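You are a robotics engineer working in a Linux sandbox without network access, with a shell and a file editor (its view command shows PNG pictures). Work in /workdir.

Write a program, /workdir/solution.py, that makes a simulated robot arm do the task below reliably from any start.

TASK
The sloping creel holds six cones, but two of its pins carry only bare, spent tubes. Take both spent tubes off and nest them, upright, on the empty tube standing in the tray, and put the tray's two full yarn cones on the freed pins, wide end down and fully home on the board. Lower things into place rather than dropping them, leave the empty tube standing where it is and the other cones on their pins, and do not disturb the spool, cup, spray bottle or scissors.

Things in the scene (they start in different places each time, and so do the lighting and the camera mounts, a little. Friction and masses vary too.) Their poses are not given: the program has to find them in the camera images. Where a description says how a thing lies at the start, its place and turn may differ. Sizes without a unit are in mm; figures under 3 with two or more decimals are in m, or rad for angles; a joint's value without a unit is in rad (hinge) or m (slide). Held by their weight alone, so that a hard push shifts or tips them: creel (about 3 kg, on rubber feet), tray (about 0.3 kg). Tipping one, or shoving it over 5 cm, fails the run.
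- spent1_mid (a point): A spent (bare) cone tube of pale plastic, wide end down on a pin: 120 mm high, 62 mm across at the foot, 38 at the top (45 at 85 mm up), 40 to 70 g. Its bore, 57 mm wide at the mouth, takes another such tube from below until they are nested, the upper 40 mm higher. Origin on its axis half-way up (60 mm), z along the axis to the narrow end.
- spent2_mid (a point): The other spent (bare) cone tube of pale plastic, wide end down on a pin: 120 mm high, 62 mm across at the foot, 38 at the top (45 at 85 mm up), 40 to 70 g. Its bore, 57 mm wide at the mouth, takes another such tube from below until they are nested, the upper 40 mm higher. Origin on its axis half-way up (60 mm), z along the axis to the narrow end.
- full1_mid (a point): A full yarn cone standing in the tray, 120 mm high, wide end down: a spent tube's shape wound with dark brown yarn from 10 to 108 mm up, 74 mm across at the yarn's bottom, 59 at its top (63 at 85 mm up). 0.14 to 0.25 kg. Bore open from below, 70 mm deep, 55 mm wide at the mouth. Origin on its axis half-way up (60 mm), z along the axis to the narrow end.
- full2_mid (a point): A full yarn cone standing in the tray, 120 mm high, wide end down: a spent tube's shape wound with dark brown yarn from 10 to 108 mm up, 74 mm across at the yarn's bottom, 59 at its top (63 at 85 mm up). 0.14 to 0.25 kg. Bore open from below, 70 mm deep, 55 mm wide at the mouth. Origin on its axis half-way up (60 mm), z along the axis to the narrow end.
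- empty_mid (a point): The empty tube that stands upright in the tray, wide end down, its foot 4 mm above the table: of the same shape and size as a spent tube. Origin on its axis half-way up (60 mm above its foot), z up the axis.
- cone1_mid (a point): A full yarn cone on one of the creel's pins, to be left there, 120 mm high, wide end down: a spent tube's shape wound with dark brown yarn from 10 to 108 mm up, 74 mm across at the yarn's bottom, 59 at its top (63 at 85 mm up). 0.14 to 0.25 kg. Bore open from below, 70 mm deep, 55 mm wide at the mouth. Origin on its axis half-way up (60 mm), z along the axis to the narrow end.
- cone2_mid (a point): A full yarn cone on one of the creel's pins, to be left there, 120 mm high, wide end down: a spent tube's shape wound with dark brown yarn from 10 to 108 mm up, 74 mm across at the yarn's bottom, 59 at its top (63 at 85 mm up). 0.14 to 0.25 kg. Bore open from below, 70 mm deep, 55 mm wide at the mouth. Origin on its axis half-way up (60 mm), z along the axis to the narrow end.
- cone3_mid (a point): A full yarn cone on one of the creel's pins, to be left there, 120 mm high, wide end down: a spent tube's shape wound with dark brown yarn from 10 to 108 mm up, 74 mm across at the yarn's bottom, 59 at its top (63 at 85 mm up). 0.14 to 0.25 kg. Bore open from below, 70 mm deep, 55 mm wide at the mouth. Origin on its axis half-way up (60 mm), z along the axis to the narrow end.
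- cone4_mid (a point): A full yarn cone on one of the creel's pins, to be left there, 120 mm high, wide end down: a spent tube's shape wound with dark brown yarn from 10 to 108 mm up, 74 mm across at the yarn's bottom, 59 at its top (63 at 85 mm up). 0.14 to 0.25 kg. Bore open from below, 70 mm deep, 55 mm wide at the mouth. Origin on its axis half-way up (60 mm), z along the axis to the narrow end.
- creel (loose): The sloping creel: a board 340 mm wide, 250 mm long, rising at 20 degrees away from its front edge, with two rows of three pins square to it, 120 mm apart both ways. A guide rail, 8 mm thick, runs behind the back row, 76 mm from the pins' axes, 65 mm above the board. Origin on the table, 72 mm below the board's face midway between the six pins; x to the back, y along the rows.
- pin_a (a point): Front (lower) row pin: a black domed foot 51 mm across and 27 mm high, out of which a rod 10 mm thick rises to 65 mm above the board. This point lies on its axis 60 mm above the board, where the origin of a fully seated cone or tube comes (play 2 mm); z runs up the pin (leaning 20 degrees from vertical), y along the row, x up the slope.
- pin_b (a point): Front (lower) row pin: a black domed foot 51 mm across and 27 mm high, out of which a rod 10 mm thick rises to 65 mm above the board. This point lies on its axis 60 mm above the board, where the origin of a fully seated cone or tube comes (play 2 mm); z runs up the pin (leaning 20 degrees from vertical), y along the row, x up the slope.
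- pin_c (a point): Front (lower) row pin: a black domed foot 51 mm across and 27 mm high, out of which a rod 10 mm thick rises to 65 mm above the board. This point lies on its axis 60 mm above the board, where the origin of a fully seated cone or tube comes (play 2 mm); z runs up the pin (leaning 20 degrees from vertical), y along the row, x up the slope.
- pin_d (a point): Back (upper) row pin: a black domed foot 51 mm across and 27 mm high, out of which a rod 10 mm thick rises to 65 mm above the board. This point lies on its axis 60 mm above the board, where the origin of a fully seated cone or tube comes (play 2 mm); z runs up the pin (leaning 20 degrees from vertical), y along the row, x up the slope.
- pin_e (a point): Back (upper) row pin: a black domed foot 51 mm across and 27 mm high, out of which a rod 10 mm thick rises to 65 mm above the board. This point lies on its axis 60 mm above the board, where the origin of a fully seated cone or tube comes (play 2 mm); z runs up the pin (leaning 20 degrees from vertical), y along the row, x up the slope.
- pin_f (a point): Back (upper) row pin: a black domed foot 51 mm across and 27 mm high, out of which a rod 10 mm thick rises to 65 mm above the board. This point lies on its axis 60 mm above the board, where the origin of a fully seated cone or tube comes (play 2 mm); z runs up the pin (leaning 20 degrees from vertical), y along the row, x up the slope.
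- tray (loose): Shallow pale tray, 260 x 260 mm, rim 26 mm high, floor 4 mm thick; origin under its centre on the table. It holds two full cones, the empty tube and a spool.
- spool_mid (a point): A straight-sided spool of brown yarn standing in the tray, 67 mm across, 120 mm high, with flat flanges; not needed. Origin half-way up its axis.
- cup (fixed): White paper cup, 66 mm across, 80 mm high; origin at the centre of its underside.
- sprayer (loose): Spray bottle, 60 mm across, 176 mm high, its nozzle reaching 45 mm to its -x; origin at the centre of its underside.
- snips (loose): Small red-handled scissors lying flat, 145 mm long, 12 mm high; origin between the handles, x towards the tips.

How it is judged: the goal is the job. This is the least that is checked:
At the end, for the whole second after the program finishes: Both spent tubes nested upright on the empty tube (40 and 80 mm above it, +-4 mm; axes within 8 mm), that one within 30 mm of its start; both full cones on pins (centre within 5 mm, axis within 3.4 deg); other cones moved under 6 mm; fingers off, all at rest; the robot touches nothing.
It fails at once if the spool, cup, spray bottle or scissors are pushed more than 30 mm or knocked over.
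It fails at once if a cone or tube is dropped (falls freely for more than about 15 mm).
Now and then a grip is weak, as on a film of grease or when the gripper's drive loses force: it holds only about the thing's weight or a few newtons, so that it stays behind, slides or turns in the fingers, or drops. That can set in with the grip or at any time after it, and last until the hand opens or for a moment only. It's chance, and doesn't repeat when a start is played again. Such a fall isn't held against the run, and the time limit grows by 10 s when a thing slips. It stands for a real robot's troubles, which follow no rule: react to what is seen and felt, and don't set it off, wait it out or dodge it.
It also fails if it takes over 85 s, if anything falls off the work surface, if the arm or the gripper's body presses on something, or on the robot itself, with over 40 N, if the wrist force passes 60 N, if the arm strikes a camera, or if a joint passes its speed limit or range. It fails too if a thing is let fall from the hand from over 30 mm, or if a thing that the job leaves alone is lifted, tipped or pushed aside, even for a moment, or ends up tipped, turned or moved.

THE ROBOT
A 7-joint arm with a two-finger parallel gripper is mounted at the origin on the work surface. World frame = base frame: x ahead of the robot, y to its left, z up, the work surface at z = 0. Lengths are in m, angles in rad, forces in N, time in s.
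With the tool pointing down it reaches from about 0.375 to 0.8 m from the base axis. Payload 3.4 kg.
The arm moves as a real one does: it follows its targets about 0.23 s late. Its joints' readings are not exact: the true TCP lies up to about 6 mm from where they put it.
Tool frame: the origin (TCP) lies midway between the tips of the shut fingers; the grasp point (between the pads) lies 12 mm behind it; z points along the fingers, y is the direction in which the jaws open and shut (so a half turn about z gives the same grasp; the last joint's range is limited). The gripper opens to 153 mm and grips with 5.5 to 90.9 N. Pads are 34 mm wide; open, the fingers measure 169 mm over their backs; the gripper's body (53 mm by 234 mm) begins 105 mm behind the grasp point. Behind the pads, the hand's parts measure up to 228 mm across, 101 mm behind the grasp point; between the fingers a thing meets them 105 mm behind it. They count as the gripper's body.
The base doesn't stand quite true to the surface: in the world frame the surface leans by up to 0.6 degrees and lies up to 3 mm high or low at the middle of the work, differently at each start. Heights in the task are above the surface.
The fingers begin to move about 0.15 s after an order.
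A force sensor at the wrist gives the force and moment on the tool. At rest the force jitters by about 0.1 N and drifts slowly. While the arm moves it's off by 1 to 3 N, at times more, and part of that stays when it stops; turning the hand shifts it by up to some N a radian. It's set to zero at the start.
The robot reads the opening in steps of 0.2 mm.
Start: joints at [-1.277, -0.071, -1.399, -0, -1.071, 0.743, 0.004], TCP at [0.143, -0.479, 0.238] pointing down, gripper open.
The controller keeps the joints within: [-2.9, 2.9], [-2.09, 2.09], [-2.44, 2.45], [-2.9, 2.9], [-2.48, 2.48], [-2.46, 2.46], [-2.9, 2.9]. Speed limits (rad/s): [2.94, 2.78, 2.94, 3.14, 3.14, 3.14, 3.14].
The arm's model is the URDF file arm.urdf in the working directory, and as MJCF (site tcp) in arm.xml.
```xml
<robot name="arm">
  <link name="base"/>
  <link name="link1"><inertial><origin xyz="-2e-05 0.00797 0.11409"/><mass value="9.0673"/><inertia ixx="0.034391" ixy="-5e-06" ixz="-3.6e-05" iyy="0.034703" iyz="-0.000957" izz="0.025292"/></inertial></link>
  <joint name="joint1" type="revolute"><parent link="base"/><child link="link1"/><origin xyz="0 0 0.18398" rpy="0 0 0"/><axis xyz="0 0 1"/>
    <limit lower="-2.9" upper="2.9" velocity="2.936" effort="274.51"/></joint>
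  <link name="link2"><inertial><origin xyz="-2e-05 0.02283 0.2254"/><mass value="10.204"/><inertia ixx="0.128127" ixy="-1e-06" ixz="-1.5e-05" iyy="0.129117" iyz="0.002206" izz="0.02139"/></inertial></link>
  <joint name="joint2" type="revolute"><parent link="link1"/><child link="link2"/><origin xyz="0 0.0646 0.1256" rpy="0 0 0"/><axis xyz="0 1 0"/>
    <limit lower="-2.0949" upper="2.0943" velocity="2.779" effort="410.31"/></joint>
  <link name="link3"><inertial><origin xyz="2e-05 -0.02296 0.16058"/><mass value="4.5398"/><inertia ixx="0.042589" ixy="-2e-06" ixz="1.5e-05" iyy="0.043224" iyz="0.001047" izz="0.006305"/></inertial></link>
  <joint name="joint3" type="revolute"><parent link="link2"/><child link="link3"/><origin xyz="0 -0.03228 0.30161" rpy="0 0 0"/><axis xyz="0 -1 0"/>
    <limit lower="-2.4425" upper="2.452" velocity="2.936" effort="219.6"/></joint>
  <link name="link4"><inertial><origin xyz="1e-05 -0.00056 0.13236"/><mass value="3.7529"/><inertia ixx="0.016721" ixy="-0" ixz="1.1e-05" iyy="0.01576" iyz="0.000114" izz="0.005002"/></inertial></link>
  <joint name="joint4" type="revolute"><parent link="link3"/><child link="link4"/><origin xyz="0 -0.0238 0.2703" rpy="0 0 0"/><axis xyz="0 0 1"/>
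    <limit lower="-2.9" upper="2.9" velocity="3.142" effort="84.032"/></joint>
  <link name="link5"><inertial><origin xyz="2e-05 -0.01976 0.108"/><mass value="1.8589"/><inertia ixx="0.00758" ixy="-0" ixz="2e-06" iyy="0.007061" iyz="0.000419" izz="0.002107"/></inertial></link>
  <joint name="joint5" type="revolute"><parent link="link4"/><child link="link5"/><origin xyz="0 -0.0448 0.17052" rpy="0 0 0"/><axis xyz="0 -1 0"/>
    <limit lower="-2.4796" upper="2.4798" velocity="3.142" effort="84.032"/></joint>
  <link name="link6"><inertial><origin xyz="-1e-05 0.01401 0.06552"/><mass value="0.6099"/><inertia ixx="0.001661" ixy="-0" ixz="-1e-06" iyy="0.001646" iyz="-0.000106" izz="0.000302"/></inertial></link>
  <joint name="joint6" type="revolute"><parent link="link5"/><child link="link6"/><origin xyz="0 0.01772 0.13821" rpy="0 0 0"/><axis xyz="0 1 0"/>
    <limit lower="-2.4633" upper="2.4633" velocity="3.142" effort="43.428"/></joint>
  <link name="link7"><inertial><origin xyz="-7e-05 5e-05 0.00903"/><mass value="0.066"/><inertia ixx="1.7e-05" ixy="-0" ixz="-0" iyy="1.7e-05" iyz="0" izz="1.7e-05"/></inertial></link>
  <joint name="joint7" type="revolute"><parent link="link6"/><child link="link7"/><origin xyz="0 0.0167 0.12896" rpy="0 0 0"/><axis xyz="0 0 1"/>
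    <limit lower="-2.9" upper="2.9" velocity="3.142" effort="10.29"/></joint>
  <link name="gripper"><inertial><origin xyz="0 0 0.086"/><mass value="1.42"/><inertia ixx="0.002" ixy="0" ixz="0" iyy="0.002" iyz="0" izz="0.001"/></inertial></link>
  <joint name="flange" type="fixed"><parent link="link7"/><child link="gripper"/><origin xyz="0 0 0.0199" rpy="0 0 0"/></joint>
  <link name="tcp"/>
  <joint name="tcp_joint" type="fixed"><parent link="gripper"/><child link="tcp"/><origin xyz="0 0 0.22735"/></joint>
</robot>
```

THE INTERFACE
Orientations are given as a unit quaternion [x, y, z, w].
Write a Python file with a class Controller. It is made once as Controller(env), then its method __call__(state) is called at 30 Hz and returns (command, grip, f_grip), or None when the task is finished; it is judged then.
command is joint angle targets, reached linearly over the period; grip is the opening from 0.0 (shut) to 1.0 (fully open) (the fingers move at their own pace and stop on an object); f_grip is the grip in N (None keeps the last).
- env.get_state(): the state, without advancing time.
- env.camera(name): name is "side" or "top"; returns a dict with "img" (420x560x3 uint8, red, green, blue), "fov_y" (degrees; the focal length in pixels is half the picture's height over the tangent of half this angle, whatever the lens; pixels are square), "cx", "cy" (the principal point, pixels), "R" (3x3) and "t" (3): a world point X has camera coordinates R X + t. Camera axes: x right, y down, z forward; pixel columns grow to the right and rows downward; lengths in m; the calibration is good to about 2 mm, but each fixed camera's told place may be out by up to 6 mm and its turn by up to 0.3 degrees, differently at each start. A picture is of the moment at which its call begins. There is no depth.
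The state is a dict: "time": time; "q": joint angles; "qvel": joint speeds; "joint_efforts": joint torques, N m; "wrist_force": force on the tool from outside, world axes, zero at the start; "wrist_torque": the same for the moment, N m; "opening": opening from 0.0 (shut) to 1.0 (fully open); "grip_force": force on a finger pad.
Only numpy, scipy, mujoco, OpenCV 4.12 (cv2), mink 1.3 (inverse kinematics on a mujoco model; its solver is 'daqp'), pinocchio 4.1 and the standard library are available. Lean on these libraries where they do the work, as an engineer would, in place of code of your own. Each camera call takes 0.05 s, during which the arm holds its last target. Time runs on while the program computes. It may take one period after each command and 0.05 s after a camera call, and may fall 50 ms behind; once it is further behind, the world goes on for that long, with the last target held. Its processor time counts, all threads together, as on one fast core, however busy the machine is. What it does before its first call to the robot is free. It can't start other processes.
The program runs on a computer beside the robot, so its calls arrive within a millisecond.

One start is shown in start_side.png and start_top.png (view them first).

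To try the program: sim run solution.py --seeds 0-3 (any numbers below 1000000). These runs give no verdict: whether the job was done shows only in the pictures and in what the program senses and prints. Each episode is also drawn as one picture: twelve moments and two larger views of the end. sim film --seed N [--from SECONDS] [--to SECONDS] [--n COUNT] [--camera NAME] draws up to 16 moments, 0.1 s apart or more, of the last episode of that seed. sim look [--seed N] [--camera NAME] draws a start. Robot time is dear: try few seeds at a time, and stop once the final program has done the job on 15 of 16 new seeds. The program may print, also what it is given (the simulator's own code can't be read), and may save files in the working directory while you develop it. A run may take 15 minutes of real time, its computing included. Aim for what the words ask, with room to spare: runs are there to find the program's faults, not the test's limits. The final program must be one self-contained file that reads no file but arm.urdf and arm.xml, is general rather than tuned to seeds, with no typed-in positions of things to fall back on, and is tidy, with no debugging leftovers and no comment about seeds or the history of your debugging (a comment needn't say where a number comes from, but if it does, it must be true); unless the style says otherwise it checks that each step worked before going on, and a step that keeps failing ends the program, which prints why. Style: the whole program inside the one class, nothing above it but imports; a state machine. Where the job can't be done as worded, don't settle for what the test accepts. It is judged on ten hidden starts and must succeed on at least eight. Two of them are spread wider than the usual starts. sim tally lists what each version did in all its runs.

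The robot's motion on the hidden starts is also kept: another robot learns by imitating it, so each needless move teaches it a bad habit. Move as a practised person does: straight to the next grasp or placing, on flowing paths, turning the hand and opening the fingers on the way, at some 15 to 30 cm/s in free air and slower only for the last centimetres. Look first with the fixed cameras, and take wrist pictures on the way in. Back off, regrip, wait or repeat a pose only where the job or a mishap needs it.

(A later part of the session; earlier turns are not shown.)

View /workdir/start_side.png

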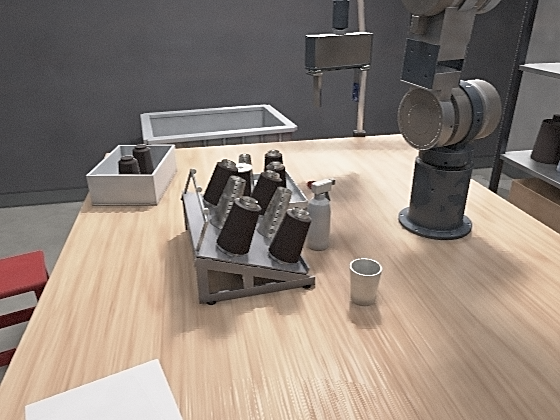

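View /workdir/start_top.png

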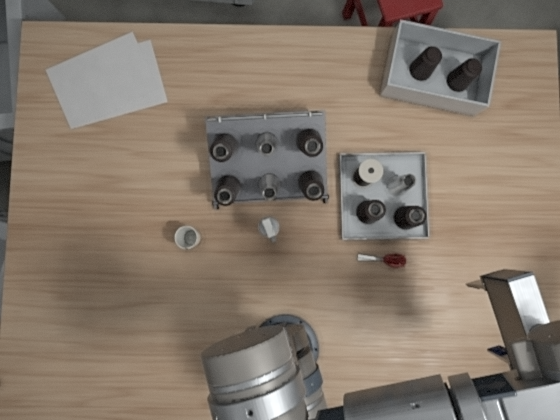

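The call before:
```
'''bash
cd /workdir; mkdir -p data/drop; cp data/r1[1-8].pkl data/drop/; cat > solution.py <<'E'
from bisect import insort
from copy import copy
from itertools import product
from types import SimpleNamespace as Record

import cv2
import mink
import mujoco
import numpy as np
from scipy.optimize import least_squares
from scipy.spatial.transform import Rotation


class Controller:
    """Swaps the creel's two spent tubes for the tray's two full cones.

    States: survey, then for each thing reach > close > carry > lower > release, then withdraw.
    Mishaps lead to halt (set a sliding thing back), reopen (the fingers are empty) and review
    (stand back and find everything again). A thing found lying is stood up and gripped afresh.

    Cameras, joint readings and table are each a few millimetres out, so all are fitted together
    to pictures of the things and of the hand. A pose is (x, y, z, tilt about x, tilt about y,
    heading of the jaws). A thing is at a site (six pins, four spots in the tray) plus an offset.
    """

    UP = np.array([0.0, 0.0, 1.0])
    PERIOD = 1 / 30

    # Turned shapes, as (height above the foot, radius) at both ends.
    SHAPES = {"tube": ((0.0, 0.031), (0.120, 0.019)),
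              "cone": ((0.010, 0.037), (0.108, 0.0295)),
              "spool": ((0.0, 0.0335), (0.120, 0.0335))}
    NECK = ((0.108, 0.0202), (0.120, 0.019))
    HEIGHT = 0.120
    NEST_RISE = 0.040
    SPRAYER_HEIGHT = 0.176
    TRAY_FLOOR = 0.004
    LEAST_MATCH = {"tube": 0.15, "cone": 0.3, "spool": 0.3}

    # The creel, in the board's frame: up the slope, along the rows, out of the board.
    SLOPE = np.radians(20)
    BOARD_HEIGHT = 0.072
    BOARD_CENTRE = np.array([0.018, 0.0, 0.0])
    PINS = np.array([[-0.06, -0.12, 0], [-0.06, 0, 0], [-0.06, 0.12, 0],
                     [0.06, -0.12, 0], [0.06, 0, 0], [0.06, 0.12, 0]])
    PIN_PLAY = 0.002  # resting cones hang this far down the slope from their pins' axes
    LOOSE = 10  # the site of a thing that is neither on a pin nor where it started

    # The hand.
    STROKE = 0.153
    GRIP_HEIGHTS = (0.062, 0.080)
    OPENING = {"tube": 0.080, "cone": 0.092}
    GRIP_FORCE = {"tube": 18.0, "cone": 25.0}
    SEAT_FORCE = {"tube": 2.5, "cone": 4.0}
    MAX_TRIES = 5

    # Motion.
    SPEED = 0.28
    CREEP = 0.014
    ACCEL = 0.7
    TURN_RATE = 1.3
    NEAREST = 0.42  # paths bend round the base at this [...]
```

            if match and match[1] > 0.25:
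                self._note_sites(view, [t.site for t in group], match[0], 0.4)

    def _sight_hand(self, name):
        """Match the hand's body in a picture taken now; the fit follows in the next period."""
        if not self.calibrating:
            return
        q = np.array(self.env.get_state()["q"])
        view = self._look(name)
        error = self.estimate[self.JOINTS].copy()
        tcp, tool = self._kinematics(q + error)
        if name == "side":
            # The body's face plate is lighter and warmer than the frame round it.
            facing = tool[:, 0] @ (view.eye - tcp) / np.linalg.norm(view.eye - tcp)
            plate = np.array(list(product([0.0265 * np.sign(facing)], (-0.1105, 0.1105), (-0.124, -0.220))))
            edge = self._outline(view, plate @ tool.T + tcp, 120)
            framed = (edge[0] - tcp) @ tool[:, 2] > -0.215
            terms = [(-0.5, view.light, (edge[0][framed], edge[1][framed]), 0.1, True),
                     (-0.5, view.tint, edge, 0.03, True)]
            usable = abs(facing) > 0.55 and self._project(view, edge[0]).min() > 8
        else:
            # From above, the far end of the body stands out beside the wrist.
            body = np.array(list(product((-0.0265, 0.0265), (-0.1175, 0.1175), (-0.117, -0.221))))
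            points, normals = self._outline(view, body @ tool.T + tcp, 200)
            wrist = [(self.data.body(link).xpos, radius)
                     for link, radius in (("link5", 0.10), ("link6", 0.07), ("link7", 0.04))]
            shown = ((points - tcp) @ tool[:, 1] > 0.03) & ~self._hidden(view, points, wrist)
            edge = points[shown], normals[shown]
            terms = [(0.5, view.light, edge, 0.08, False), (0.5, view.tint, edge, 0.05, True)]
            usable = np.linalg.eigvalsh(edge[1].T @ edge[1])[0] > 10
        if not usable:
            return
        shift, quality = self._match(view, terms, view.across, 0.018, 0.002)
        if quality < 0.45:
            return
        centre, lever = edge[0].mean(0), np.zeros((3, 7))
        mujoco.mj_comPos(self.model, self.data)
        mujoco.mj_jac(self.model, self.data, lever, None, centre, self.model.body("gripper").id)
        self.sightings.append(Record(
            camera=name, pixel=self._project(view, centre + shift), blur=0.5,
            point=lambda estimate, _: centre + lever @ (estimate[self.JOINTS] - error)))
        self._later(0.0, self._calibrate)

    # ----------------------------------------------------------------- pictures

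    def _look(self, name):
        """A picture as log brightness (lum), log of red over blue (warm) and their gradients (light, tint)."""
        self.shots[name] = self.env.camera(name)
        log = cv2.log(self.shots[name]["img"].astype(np.float32) + 8)
        view = self._camera(name, self.estimate)
        view.lum = cv2.GaussianBlur(cv2.transform(log, np.full((1, 3), 1 / 3)), (0, 0), 0.6)
        view.warm = cv2.GaussianBlur(log[..., 0] - log[..., 2], (0, 0), 1.0)
        view.light, view.tint = (cv2.merge([cv2.Sobel(image, -1, *order, scale=1 / 8) for order in ((1, 0), (0, 1))])
                                 for image in (view.lum, view.warm))
        return view

    @staticmethod
    def _project(view, points):
        rays = ((points - view.eye).reshape(-1, 3) @ view.matrix.T).reshape(points.shape)
        return rays[..., :2] / rays[..., 2:]

    @staticmethod
    def _unproject(view, pixel, height):
        ray = np.linalg.solve(view.matrix, np.r_[pixel, 1.0])
        return view.eye + ray * (height - view.eye[2]) / ray[2]

    def _sample(self, view, image, points):
        pixels = self._project(view, points).astype(np.float32).reshape(-1, points.shape[-2], 2)
        values = cv2.remap(image, pixels, None, cv2.INTER_LINEAR, borderMode=cv2.BORDER_REPLICATE)
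        return values.reshape(points.shape[:-1] + image.shape[2:])

    def _paint(self, view, mask, points):
        cv2.fillConvexPoly(mask, cv2.convexHull(np.rint(self._project(view, points)).astype(np.int32)), 255)

    @staticmethod
    def _hidden(view, points, spheres):
        rays = (points - view.eye) / np.linalg.norm(points - view.eye, axis=1)[:, None]
        return np.any([np.linalg.norm(np.cross(rays, centre - view.eye), axis=1) < radius
                       for centre, radius in spheres], axis=0)

    @staticmethod
    def _circle(foot, axis, height, radius, count=32):
        across = np.linalg.svd(axis[None])[2][1:]
        angle = np.arange(count)[:, None] * 2 * np.pi / count
        return foot + height * axis + radius * (np.cos(angle) * across[0] + np.sin(angle) * across[1])

    def _solid(self, foot, axis, shape, margin=0.0):
        return np.vstack([self._circle(foot, axis, height, radius + margin) for height, radius in shape])

    @staticmethod
    def _rectangle(half_x, half_y, count=8):
        along, one = (np.arange(count) + 0.5) / count * 2 - 1, np.ones(count)
        return np.c_[np.r_[one, -one, along, along] * half_x,
                     np.r_[along, along, one, -one] * half_y, np.zeros(4 * count)]

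    @staticmethod
    def _laid(points, places):
        """Points as they lie for each place (x, y, heading) on the table."""
        c, s = np.cos(places[:, 2:]), np.sin(places[:, 2:])
        x, y, z = points.T
        return np.stack([places[:, :1] + c * x - s * y, places[:, 1:2] + s * x + c * y, 0 * c + z], axis=-1)

    def _outline(self, view, points, count):
        """Evenly spaced points on a convex solid's silhouette, and their outward normals in the picture."""
        pixels = self._project(view, points).astype(np.float32)
        hull = cv2.convexHull(pixels, returnPoints=False).ravel()
        hull = np.r_[hull, hull[0]]
        run, sides = self._run(pixels[hull]), np.diff(pixels[hull], axis=0)
        at = (np.arange(count) + 0.5) * run[-1] / count
        normals = sides[np.searchsorted(run, at) - 1, ::-1] * [1, -1]
        return (np.stack([np.interp(at, run, column) for column in points[hull].T], axis=1),
                normals / np.linalg.norm(normals, axis=1)[:, None])

    @staticmethod
    def _search(score, centre, reach, step, levels=3):
        """Coarse-to-fine grid search for the highest score."""
        centre, reach, step = (np.array(v, float) for v in (centre, reach, step))
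        for _ in range(levels):
            ticks = [np.arange(-round(r / s), round(r / s) + 1) * s for r, s in zip(reach, step)]
            grid = centre + np.stack(np.meshgrid(*ticks), axis=-1).reshape(-1, len(ticks))
            scores = score(grid)
            centre, reach, step = grid[np.argmax(scores)], step, step / 3
        return centre, scores.max()

    def _match(self, view, terms, plane, reach, step, barred=()):
        """The shift within a plane that lays outlines best on a picture's edges, and how well.

        A term is (weight, gradient image, outline, slope of a clear edge, whether the slope's sign counts).
        """
        def score(grid):
            shifts = grid @ plane
            total = -1.0 * sum(np.linalg.norm((shifts - shift)[:, :2], axis=1) < 0.055 for shift in barred)
            for weight, gradient, (points, normals), scale, signed in terms:
                slope = np.einsum("spk,pk->sp", self._sample(view, gradient, points + shifts[:, None]), normals)
                total = total + weight * np.tanh((slope if signed else abs(slope)) / scale).mean(1)
            return total

        best, quality = self._search(score, (0, 0), (reach,) * 2, (step,) * 2)
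        return best @ plane, quality

    # ----------------------------------------------------------- finding things

    def _find_slab(self, view, grey, rim, swing, avoid=None):
        """Place of a grey rectangle on the wood; rim(margin) gives its edge, moved outward."""
        def contrast(margin, image):
            def score(places):
                inner, outer = (self._sample(view, image, self._laid(rim(m), places)) for m in (-margin, margin))
                near = 0 if avoid is None else np.linalg.norm(places[:, :2] - avoid[:2], axis=1) < 0.22
                return (inner - outer).mean(1) - near
            return score

        rough, _ = self._search(contrast(0.018, cv2.GaussianBlur(grey, (0, 0), 2)),
                                (0.55, 0, 0), (0.26, 0.52, swing), (0.02, 0.02, 0.13), 1)
        return self._search(contrast(0.006, grey), rough, (0.021, 0.021, 0.14), (0.007, 0.007, 0.035))

    def _find_upright(self, view, kind, foot, axis, reach, taken=()):
        """Foot and quality of the best match from above for a thing standing within reach of a place."""
        def ring(height, radius):
            return self._outline(view, self._circle(foot, axis, height, radius), 20)

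        body = self._outline(view, self._solid(foot, axis, self.SHAPES[kind]), 36)
        if kind == "cone":
            terms = [(0.7, view.light, body, 0.25, True), (-0.3, view.light, ring(0.12, 0.020), 0.25, True)]
        elif kind == "spool":
            terms = [(-0.5, view.light, ring(0.12, 0.0335), 0.1, True),
                     (0.5, view.light, ring(0.12, 0.008), 0.25, True)]
        else:
            terms = [(0.5, view.light, ring(0.116, 0.0138), 0.2, True),
                     (-0.3, view.light, ring(0.12, 0.0195), 0.1, True), (-0.2, view.tint, body, 0.02, True)]
        shift, quality = self._match(view, terms, np.eye(3)[:2], reach, min(0.004, reach / 3),
                                     [other - foot for other in taken])
        if reach > 0.02 and quality > 0:
            return self._find_upright(view, kind, foot + shift, axis, 0.004)
        return foot + shift, quality

    def _find_lying(self, view, kind, middle, heading, reach):
        """Quality, middle, heading and place of the best match for a thing lying with this heading."""
        dip = np.arctan(self._taper(kind) / 2)
        axis = np.array([np.cos(heading) * np.cos(dip), np.sin(heading) * np.cos(dip), -np.sin(dip)])
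        middle = self._ground(middle) + self._girth(kind, 0.06) / 2 * self.UP
        foot = middle - 0.06 * axis
        body = self._outline(view, self._solid(foot, axis, self.SHAPES[kind]), 40)
        if kind == "cone":
            terms = [(1.0, view.light, body, 0.2, True)]
        else:
            terms = [(0.4, view.light, body, 0.08, False), (0.6, view.tint, body, 0.04, False)]
        shift, quality = self._match(view, terms, np.eye(3)[:2], reach, min(0.005, reach / 3))
        return quality, middle + shift, heading, self._thing(kind, self.LOOSE, foot + shift, lying=axis)

    def _match_from_side(self, view, cones, reach):
        """Shift and quality of a group of yarn cones in the side picture; None if too little of them shows."""
        points, normals = [], []
        for cone in cones:
            foot, axis = self._where(cone)
            cover = np.zeros(view.lum.shape, np.uint8)
            for other in self.things:
                if np.linalg.norm(self._where(other)[0] - view.eye) < np.linalg.norm(foot - view.eye):
                    for shape in (self.SHAPES[other.kind], self.NECK):
                        self._paint(view, cover, self._solid(*self._where(other), shape, 0.002))
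            neck, into_yarn = self._outline(view, self._solid(foot, axis, self.NECK), 20)
            below = (into_yarn[:, 1] > 0.3) & (self._sample(view, cover, neck) == 0)
            self._paint(view, cover, self._solid(foot, axis, self.NECK, 0.002))
            yarn, outward = self._outline(view, self._solid(foot, axis, self.SHAPES["cone"]), 70)
            shown = self._sample(view, cover, yarn) == 0
            points += [neck[below], yarn[shown]]
            normals += [-into_yarn[below], outward[shown]]
        edge = np.vstack(points), np.vstack(normals)
        if len(edge[0]) < 20 * len(cones):
            return None
        return self._match(view, [(1.0, view.light, edge, 0.2, True)], view.across, reach, 0.002)

    def _greyness(self, view):
        """How much less warm than the table's wood each pixel is."""
        return np.median(self._sample(view, view.warm, self._rectangle(0.25, 0.45, 40) + [0.5, 0, 0])) - view.warm

    def _read_scene(self, view):
        """Find everything in the top picture; return what is wrong, if anything."""
        def board(margin):
            edge = self._rectangle(0.125 + margin, 0.17 + margin) + self.BOARD_CENTRE
            return edge @ self._creel_frame(0.0).T + self.BOARD_HEIGHT * self.UP

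        def rim(margin):
            return self._rectangle(0.13 + margin, 0.13 + margin) + 0.02 * self.UP

        grey = np.clip((self._greyness(view) - 0.08) / 0.2, 0, 1).astype(np.float32)
        creel, creel_quality = self._find_slab(view, grey, board, 0.65)
        tray, tray_quality = self._find_slab(view, grey, rim, np.pi / 4, creel)
        if min(creel_quality, tray_quality) < 0.35:
            return "the creel or the tray is not to be seen"
        corners = np.array([[1, 1, 0], [1, -1, 0], [-1, -1, 0], [-1, 1, 0]]) * 0.13 + 0.022 * self.UP
        self.rim = self._laid(corners, tray[None])[0]

        self.guess[self.CREEL] = creel
        layout = self._layout(self.guess)
        found = [self._find_upright(view, "cone", foot, axis, 0.012)
                 for foot, axis in zip(layout.feet[:6], layout.axes)]
        bare = np.argsort([quality for _, quality in found])[:2]
        self.things = [self._thing("tube" if pin in bare else "cone", pin, wanted=pin in bare) for pin in range(6)]
        for kind in ("spool", "cone", "cone", "tube"):
            found.append(self._find_upright(view, kind, np.r_[tray[:2], self.TRAY_FLOOR], self.UP, 0.112,
                                            [foot for foot, _ in found[6:]]))
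            self.things.append(self._thing(kind, len(self.things), wanted=kind == "cone"))
        self.empty = self.things[-1]
        self.guess[self.SPOTS] = np.concatenate([foot[:2] for foot, _ in found[6:]])
        self.estimate = self.guess.copy()
        self.layout = self._layout(self.estimate)
        for thing, (foot, quality) in zip(self.things, found):
            if thing.site not in bare:
                if quality < self.LEAST_MATCH[thing.kind]:
                    return f"a {thing.kind} is not to be seen"
                self._note_sites(view, [thing.site], foot - self._where(thing)[0], 0.2)

        # Any other grey blob is the cup or the spray bottle; both are given the bottle's berth.
        known = np.zeros(grey.shape, np.uint8)
        self._paint(view, known, self._laid(board(0.012), creel[None])[0])
        self._paint(view, known, self._laid(rim(0.012), tray[None])[0])
        for thing in self.things:
            self._paint(view, known, self._solid(*self._where(thing), self.SHAPES[thing.kind], 0.008))
        rest = cv2.morphologyEx(((grey > 0.3) & (known == 0)).astype(np.uint8), cv2.MORPH_OPEN, np.ones((7, 7)))
        _, _, stats, centres = cv2.connectedComponentsWithStats(rest)
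        feet = [self._unproject(view, centre, 0.10) * [1, 1, 0]
                for area, centre in zip(stats[:, cv2.CC_STAT_AREA], centres) if 100 < area < 1500]
        self.bystanders = [foot for foot in feet if 0.15 < foot[0] < 0.9]
        return None

    def _offset_seen(self, view, place, reach):
        """How far from a place its kind of thing is seen from above; None if none is within reach."""
        foot, axis = self._where(place)
        others = [self._where(t)[0] for t in self.things if t.site != place.site and not t.wanted]
        found, quality = self._find_upright(view, place.kind, foot, axis, reach, others)
        return found - foot if quality > 1.2 * self.LEAST_MATCH[place.kind] else None

    def _is_at(self, view, place):
        offset = self._offset_seen(view, place, 0.015)
        return offset is not None and np.linalg.norm(offset) < 0.006

    def _inspect_from_above(self):
        """Check the things put in place that the arm does not hide; raise a doubt if one is not there."""
        view = self._look("top")
        self._kinematics(self.arm.q)
        joints = [self.data.body(link).xpos for link in ("link3", "link5", "link6", "link7")] + [self.tcp]
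        arm = [(point, 0.12) for a, b in zip(joints, joints[1:]) for point in np.linspace(a, b, 5)]
        for thing in [t for t in self.things if t.kind == "cone"] + self._stack()[-1:]:
            foot, axis = self._where(thing)
            if thing.placed and not self._hidden(view, np.array([foot + self.HEIGHT * axis]), arm)[0]:
                thing.seen = self._is_at(view, thing)
                self.doubt = self.doubt or not thing.seen

    def _inspect_from_side(self):
        """Check the cone under the hand, which the top camera cannot see."""
        cone = min((t for t in self.things if t.placed), key=lambda t: np.linalg.norm(self._where(t)[0] - self.tcp))
        match = self._match_from_side(self._look("side"), [cone], 0.012) if cone.kind == "cone" else None
        if match and (match[1] < 0.15 or np.linalg.norm(match[0]) > 0.006):
            self.doubt = True

    def _work_area(self, view):
        mask = np.zeros(view.lum.shape, np.uint8)
        self._paint(view, mask, self._rectangle(0.36, 0.66) + [0.61, 0, 0])
        return mask > 0

    def _astir(self, before, view):
        return abs(cv2.blur(view.lum - before.lum, (5, 5)))[self._work_area(view)].max() > 0.12

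    def _read_changes(self, view):
        """Bring the things' places up to date after a mishap; return what is wrong, if anything."""
        held = self.job.thing if self.job and not self.job.thing.placed else None
        if held and held.kind == "tube" and self._is_at(view, self._next_nest()):
            if not self._is_at(view, self._stack()[-1]):
                self._settle(held, self._next_nest(), placed=True)
        missing = []
        while (offset := self._offset_seen(view, self._stack()[-1], 0.012)) is None:
            if self._stack()[-1] is self.empty:
                offset = self._offset_seen(view, self.empty, 0.03)
                if offset is None:
                    return "the empty tube has been knocked from its place"
                break
            missing.append(self._stack()[-1])
            self._settle(missing[-1], self._thing("tube", self.LOOSE))
        if np.linalg.norm(offset) > 0.003:
            for tube in self._stack():
                tube.offset = tube.offset + offset
        for thing in self.things:
            if thing.site == self.empty.site or (thing.site < 6 and not thing.wanted) or self._among(thing, missing):
                continue
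            if thing.site < 6 and thing.kind == "tube":
                here = thing is not held or self._on_pin(view, thing)
            else:
                offset = None if thing.lying is not None else self._offset_seen(view, thing, 0.015)
                here = offset is not None
                if here and (thing.site >= 6 or np.linalg.norm(offset) > 0.006):
                    thing.offset, thing.placed = thing.offset + offset, False
            if not here and thing.wanted:
                missing.append(thing)
                self._settle(thing, self._thing(thing.kind, self.LOOSE))
        for thing in missing:
            if not self._find_stray(view, thing):
                return f"a {thing.kind} has fallen where it cannot be made out"
        return None

    @staticmethod
    def _among(thing, things):
        return any(thing is other for other in things)

    def _on_pin(self, view, tube):
        """Whether a pin that had a tube at the start looks as it did then."""
        foot, axis = self._where(tube)
        top = self._solid(foot, axis, ((0.03, 0.02), (0.08, 0.015), (0.12, 0.01)))
        change = self._sample(view, view.lum - self.first_view.lum, top)
        return np.percentile(change, 80) - np.percentile(change, 20) < 0.35

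    def _find_stray(self, view, thing):
        """Look for a fallen thing among the edges that are new since the start; return whether it is found."""
        if thing.kind == "cone":
            for pin in self._free_pins():
                place = self._thing("cone", pin)
                if self._offset_seen(view, place, 0.015) is not None:
                    self._settle(thing, place, placed=self._is_at(view, place))
                    return True
        known = np.zeros(view.lum.shape, np.uint8)
        for other in self.things:
            if other is not thing:
                self._paint(view, known, self._solid(*self._where(other), self.SHAPES[other.kind], 0.003))
        for pin in self._free_pins():
            self._paint(view, known, self._solid(self.layout.feet[pin], self.layout.axes[pin], self.SHAPES["tube"]))
        fresh, open_ground = copy(view), (known == 0) & self._work_area(view)
        for name in ("light", "tint"):
            now, then = getattr(view, name), getattr(self.first_view, name)
            new = np.minimum(np.linalg.norm(now - then, axis=2) / (np.linalg.norm(now, axis=2) + 1e-4), 1)
            setattr(fresh, name, now * (new * open_ground)[..., None])
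        energy = cv2.GaussianBlur(np.linalg.norm(fresh.light, axis=2) + 2 * np.linalg.norm(fresh.tint, axis=2),
                                  (0, 0), 10)
        options = []
        for _ in range(4):
            peak = cv2.minMaxLoc(energy)[3]
            cv2.circle(energy, peak, 18, 0, -1)
            middle = self._unproject(view, peak, 0.03)
            best = max((self._find_lying(fresh, thing.kind, middle, heading, 0.045)
                        for heading in np.radians(np.arange(0, 360, 15))), key=lambda match: match[0])
            best = max((self._find_lying(fresh, thing.kind, best[1], best[2] + flip + turn, 0.012)
                        for flip, turn in product((0, np.pi), np.radians(np.arange(-10, 11, 2.5)))),
                       key=lambda match: match[0])
            options.append((best[0], best[3]))
            foot = self._ground(self._unproject(view, peak, 0.08))
            foot, quality = self._find_upright(fresh, thing.kind, foot, self.UP, 0.04)
            options.append((quality + 0.25 * (thing.kind == "tube"), self._thing(thing.kind, self.LOOSE, foot)))
        quality, place = max(options, key=lambda option: option[0])
        self._settle(thing, place)
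        return quality > 0.42

    def _bare_spots(self, view):
        """Places on the table, within easy reach, where only wood is to be seen."""
        greyness = self._greyness(view).astype(np.float32)
        for radius, bearing in product((0.68, 0.62), np.arange(-0.95, 0.96, 0.1)):
            spot = self._ground(radius * np.array([np.cos(bearing), np.sin(bearing), 0.0]))
            patch = np.vstack([self._circle(spot, self.UP, 0.0, r) for r in (0.015, 0.035, 0.055, 0.07)])
            if abs(self._sample(view, greyness, patch)).max() < 0.15:
                yield spot
E
python3 - <<'E'
t=open('/workdir/dev/tail.py').read()
t=t.replace("n=st.__name__[1:]","n=st.__name__[1:] if st else 'done'").replace('gap={getattr(j,"gap",9)*1e3:.1f}','gap={(s.tcp-s.path.goal()[:3])@s._approach(j.target)*1e3:.1f}')
t=t.replace("abs(a[1][1,2])>1e-6 and s.now>0","abs(a[2][1,2])>1e-6 and s.now>0").replace("len(s.placed)==","sum(t.placed for t in s.things)==")
t=t.replace("    def _plan(s","""    def _offset_seen(s,v,p,r):
        o=super()._offset_seen(v,p,r); q=s._find_upright(v,p.kind,*s._where(p),r)[1]
        s.msg.append(f'see({p.kind}@{p.site},{-1 if o is None else np.linalg.norm(o)*1e3:.1f},{q:.2f})'); return o
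    def _find_stray(s,v,t):
        r=super()._find_stray(v,t); s.msg.append(f'stray({r},{t.site},{np.round(t.offset*1e3)},{None if t.lying is None else np.round(t.lying,2)})'); return r
    def _plan(s""",1)
t=t.replace("msg=s.msg)","msg=s.msg,things=getattr(s,'things',0))")
open('/workdir/dev/tail.py','w').write(t)
f=open('/workdir/dev/fake.py').read().replace("    def _inspect(s,*a): return True","    def _inspect_from_above(s): pass\n    def _inspect_from_side(s): pass")
open('/workdir/dev/fake.py','w').write(f)
E
cat > dev/rec.py <<'E'
import sys,os,time; sys.path.insert(0,'/workdir'); os.chdir('/workdir')
from common import *; from solution import Controller
np.set_printoptions(precision=2,suppress=True,linewidth=220)
class Env:
    def camera(s,n): return s.c[n]
    def get_state(s): return s.s
class C(Controller):
    def _find_lying(s,*a):
        r=super()._find_lying(*a); s.L.append(r[0]); return r
    def _find_upright(s,*a):
        r=super()._find_upright(*a)
        if a[4]==.04: print('    peak lying %.2f flipgap %.2f upright %.2f'%(max(s.L[-18:]),abs(max(s.L[-9:])-max(s.L[-18:-9])),r[1]))
        return r
T=[]
for sd,n in zip(range(11,19),[0]*4+[1]*4):
    D=pickle.load(open(f'data/drop/r{sd}.pkl','rb')); P=D['pics']; e=Env(); e.s=P[0][1]; e.c={'top':P[0][2],'side':P[1][2]}; c=C(e); c.L=[]; c(e.s)
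    c.estimate=D['est']; c.layout=c._layout(c.estimate)
    if n: c._settle(c.job.thing,c.job.target,True); c.job=c._next_job()
    e.c['top']=P[-2][2]; v=c.last_view=c._look('top'); e.c['top']=P[-4][2]; v0=c._look('top')
    t=time.process_time(); th=c.job.thing
    print(sd,'astir',abs(cv2.blur(v.lum-v0.lum,(5,5)))[c._work_area(v)].max()); print('   ',c._read_changes(v),th.site,th.placed,th.offset,th.lying,'%.2f'%(time.process_time()-t))
    c.arm.update(P[-2][1]['q']); c.pose=D['log'][-1][2]; c.exit.axis=np.zeros(3); c.exit.length=0
    t=time.process_time(); c.job=c._next_job(); ok=c._plan_reach(); j=c.job; print('    plan',ok,np.degrees([j.lean,j.heading,getattr(j,'place_heading',0)]),j.grip,j.target.offset,'%.2f'%(time.process_time()-t))
    Z=2; im=cv2.resize(P[-2][2]['img'][:,:,::-1],None,fx=Z,fy=Z,interpolation=cv2.INTER_CUBIC)
    for t_ in c.things+[j.target]:
        for u in c._project(v,c._outline(v,c._solid(*c._where(t_),c.SHAPES[t_.kind]),30)[0]): cv2.circle(im,tuple(np.round((u+.5)*Z-.5).astype(int)),1,(0,0,255) if t_ is th else (0,255,0),-1)
    T.append(im[100:600,120:1040])
cv2.imwrite('pics/pl.png',np.vstack([np.hstack(T[i:i+2]) for i in range(0,8,2)]))
E
cd dev; python3 rec.py; python3 fake.py
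```

```bash
cd /workdir/dev; python3 rec.py >/dev/null
```

View /workdir/pics/pl.png

```text
11 astir 0.12352412
    peak lying 0.60 flipgap 0.13 upright 0.09
    peak lying 0.60 flipgap 0.13 upright 0.11
    peak lying 0.60 flipgap 0.13 upright 0.09
    peak lying 0.54 flipgap 0.18 upright 0.12
    None 10 False [ 0.49 -0.47  0.03] [ 0.13  0.99 -0.1 ] 0.46
    plan True [-50.   172.5   35.57] 0.05 [ 0.4  -0.55 -0.  ] 0.04
12 astir 0.119813465
    peak lying 0.62 flipgap 0.07 upright 0.18
    peak lying 0.62 flipgap 0.07 upright 0.14
    peak lying 0.62 flipgap 0.07 upright 0.10
    peak lying 0.62 flipgap 0.07 upright 0.14
    None 10 False [ 0.43 -0.02  0.03] [ 0.13 -0.99 -0.1 ] 0.47
    plan False [ 65.  187.5   0. ] 0.09 [0.   0.   0.04] 0.01
13 astir 0.05742609
    peak lying 0.69 flipgap 0.13 upright 0.15
    peak lying 0.69 flipgap 0.13 upright 0.11
    peak lying 0.69 flipgap 0.12 upright 0.10
    peak lying 0.69 flipgap 0.13 upright 0.15
    None 10 False [ 0.82 -0.1   0.03] [-0.76  0.64 -0.1 ] 0.46
    plan True [-50.   230.   132.97] 0.07 [ 0.5   0.46 -0.  ] 0.06
14 astir 0.16159406
    peak lying 0.27 flipgap 0.04 upright 0.15
    peak lying 0.26 flipgap 0.03 upright 0.17
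    peak lying 0.27 flipgap 0.04 upright 0.11
    peak lying 0.26 flipgap 0.03 upright 0.13
    None 10 False [ 0.83 -0.39 -0.  ] None 0.44
    plan True [0.   5.12 5.12] 0.062 [0.01 0.01 0.04] 0.01
15 astir 0.074536055
    peak lying 0.45 flipgap 0.02 upright 0.28
    peak lying 0.45 flipgap 0.02 upright 0.25
    peak lying 0.45 flipgap 0.02 upright 0.25
    peak lying 0.45 flipgap 0.02 upright 0.15
    None 10 False [ 0.48 -0.11  0.03] [ 0.09  0.99 -0.08] 0.34
    plan False [65. -5.  0.] 0.09 [ 0. -0.  0.] 0.01
16 astir 0.10098329
    peak lying 0.71 flipgap 0.18 upright 0.20
    peak lying 0.71 flipgap 0.18 upright 0.20
    peak lying 0.71 flipgap 0.18 upright 0.21
    peak lying 0.71 flipgap 0.18 upright 0.14
    None 10 False [0.54 0.11 0.04] [-1.    0.   -0.08] 0.35
    plan False [65. 90.  0.] 0.09 [ 0. -0.  0.] 0.01
17 astir 0.04460043
    None 7 False [0.01 0.01 0.  ] None 0.03
    plan True [  0.    -1.79 -51.79] 0.062 [ 0. -0.  0.] 0.02
18 astir 0.14463374
    peak lying 0.79 flipgap 0.19 upright 0.21
    peak lying 0.79 flipgap 0.19 upright 0.20
    peak lying 0.79 flipgap 0.19 upright 0.21
    peak lying 0.18 flipgap 0.01 upright 0.12
    None 10 False [0.44 0.16 0.04] [-1.    0.04 -0.08] 0.35
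    plan False [65.  87.5  0. ] 0.09 [ 0. -0.  0.] 0.01
0 T=26.7 len=4.25 zmax=0.32 cpu [0.06 0.06 0.82] ik=0.0 q3=-2.22 q7=2.12 v=1.2 0:62/-7 >-7 8:62/-7 >-7 4:62/-7 >-7 7:62/-7 >-7
1 T=29.4 len=5.03 zmax=0.34 cpu [0.1  0.12 0.84] ik=0.0 q3=-1.87 q7=2.01 v=1.0 0:80/6 >6 8:80/6 >6 3:62/6 >6 7:62/6 >6
2 T=29.0 len=4.87 zmax=0.31 cpu [0.05 0.06 0.79] ik=0.0 q3=-2.15 q7=2.18 v=1.1 0:62/-6 >-6 7:62/-6 >-6 4:62/-6 >-6 8:62/-6 >-6
3 T=26.1 len=4.11 zmax=0.32 cpu [0.04 0.07 0.83] ik=0.0 q3=-2.26 q7=2.52 v=1.4 4:62/1 >1 7:62/1 >1 2:62/-49 >1 8:62/1 >-49
4 T=29.0 len=4.94 zmax=0.33 cpu [0.06 0.11 0.86] ik=0.0 q3=-1.81 q7=2.40 v=0.9 4:62/-6 >-6 8:62/-6 >-6 2:62/-6 >-6 7:62/-6 >-6
5 T=28.6 len=4.82 zmax=0.34 cpu [0.07 0.12 0.84] ik=0.0 q3=-1.85 q7=2.16 v=0.9 0:62/-3 >-3 8:62/-3 >-3 3:62/-3 >-3 7:62/-3 >-3
6 T=26.8 len=4.30 zmax=0.31 cpu [0.06 0.1  0.82] ik=0.0 q3=-2.13 q7=2.11 v=1.2 0:62/-21 >-1 8:62/-1 >-21 3:62/-1 >-1 7:62/-1 >-1
7 T=28.5 len=4.75 zmax=0.35 cpu [0.06 0.18 0.95] ik=0.0 q3=-1.90 q7=2.52 v=0.9 0:62/-4 >-4 8:62/-4 >-4 3:62/-4 >-4 7:62/-14 >-4
8 T=25.2 len=3.77 zmax=0.34 cpu [0.03 0.03 0.89] ik=0.0 q3=-2.30 q7=2.15 v=1.5 0:62/-36 >4 7:62/4 >-26 3:62/4 >4 8:62/4 >4
9 T=27.4 len=4.46 zmax=0.34 cpu [0.1  0.11 0.82] ik=0.0 q3=-2.03 q7=2.02 v=0.9 1:62/4 >4 7:62/4 >4 4:62/4 >4 8:62/4 >4
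10 T=30.4 len=5.26 zmax=0.33 cpu [0.08 0.13 0.82] ik=0.0 q3=-1.95 q7=2.57 v=1.1 2:80/-5 >-5 8:80/-5 >-5 5:62/-5 >-5 7:62/-5 >-5
11 T=30.5 len=5.32 zmax=0.30 cpu [0.07 0.09 0.87] ik=0.0 q3=-1.82 q7=2.69 v=1.0 3:62/-6 >-6 7:62/-6 >-6 2:62/-6 >-6 8:62/-6 >-6
12 T=26.8 len=4.30 zmax=0.32 cpu [0.05 0.07 0.86] ik=0.0 q3=-2.05 q7=2.28 v=0.9 1:62/-4 >-4 8:62/-4 >-4 5:62/-4 >-4 7:62/-14 >-4
13 T=29.1 len=4.95 zmax=0.34 cpu [0.18 0.27 0.82] ik=0.0 q3=-2.04 q7=1.96 v=1.1 1:62/27 >-3 8:62/-3 >17 3:62/-3 >-3 7:62/-3 >-3
14 T=25.6 len=3.91 zmax=0.30 cpu [0.05 0.08 0.8 ] ik=0.0 q3=-2.25 q7=2.07 v=1.2 2:62/5 >5 8:80/5 >5 5:62/5 >5 7:62/5 >5
15 T=29.1 len=4.94 zmax=0.33 cpu [0.11 0.12 0.67] ik=0.0 q3=-2.12 q7=2.31 v=1.2 1:62/-6 >-6 7:62/-6 >-6 5:62/-6 >-6 8:62/-6 >-6
```

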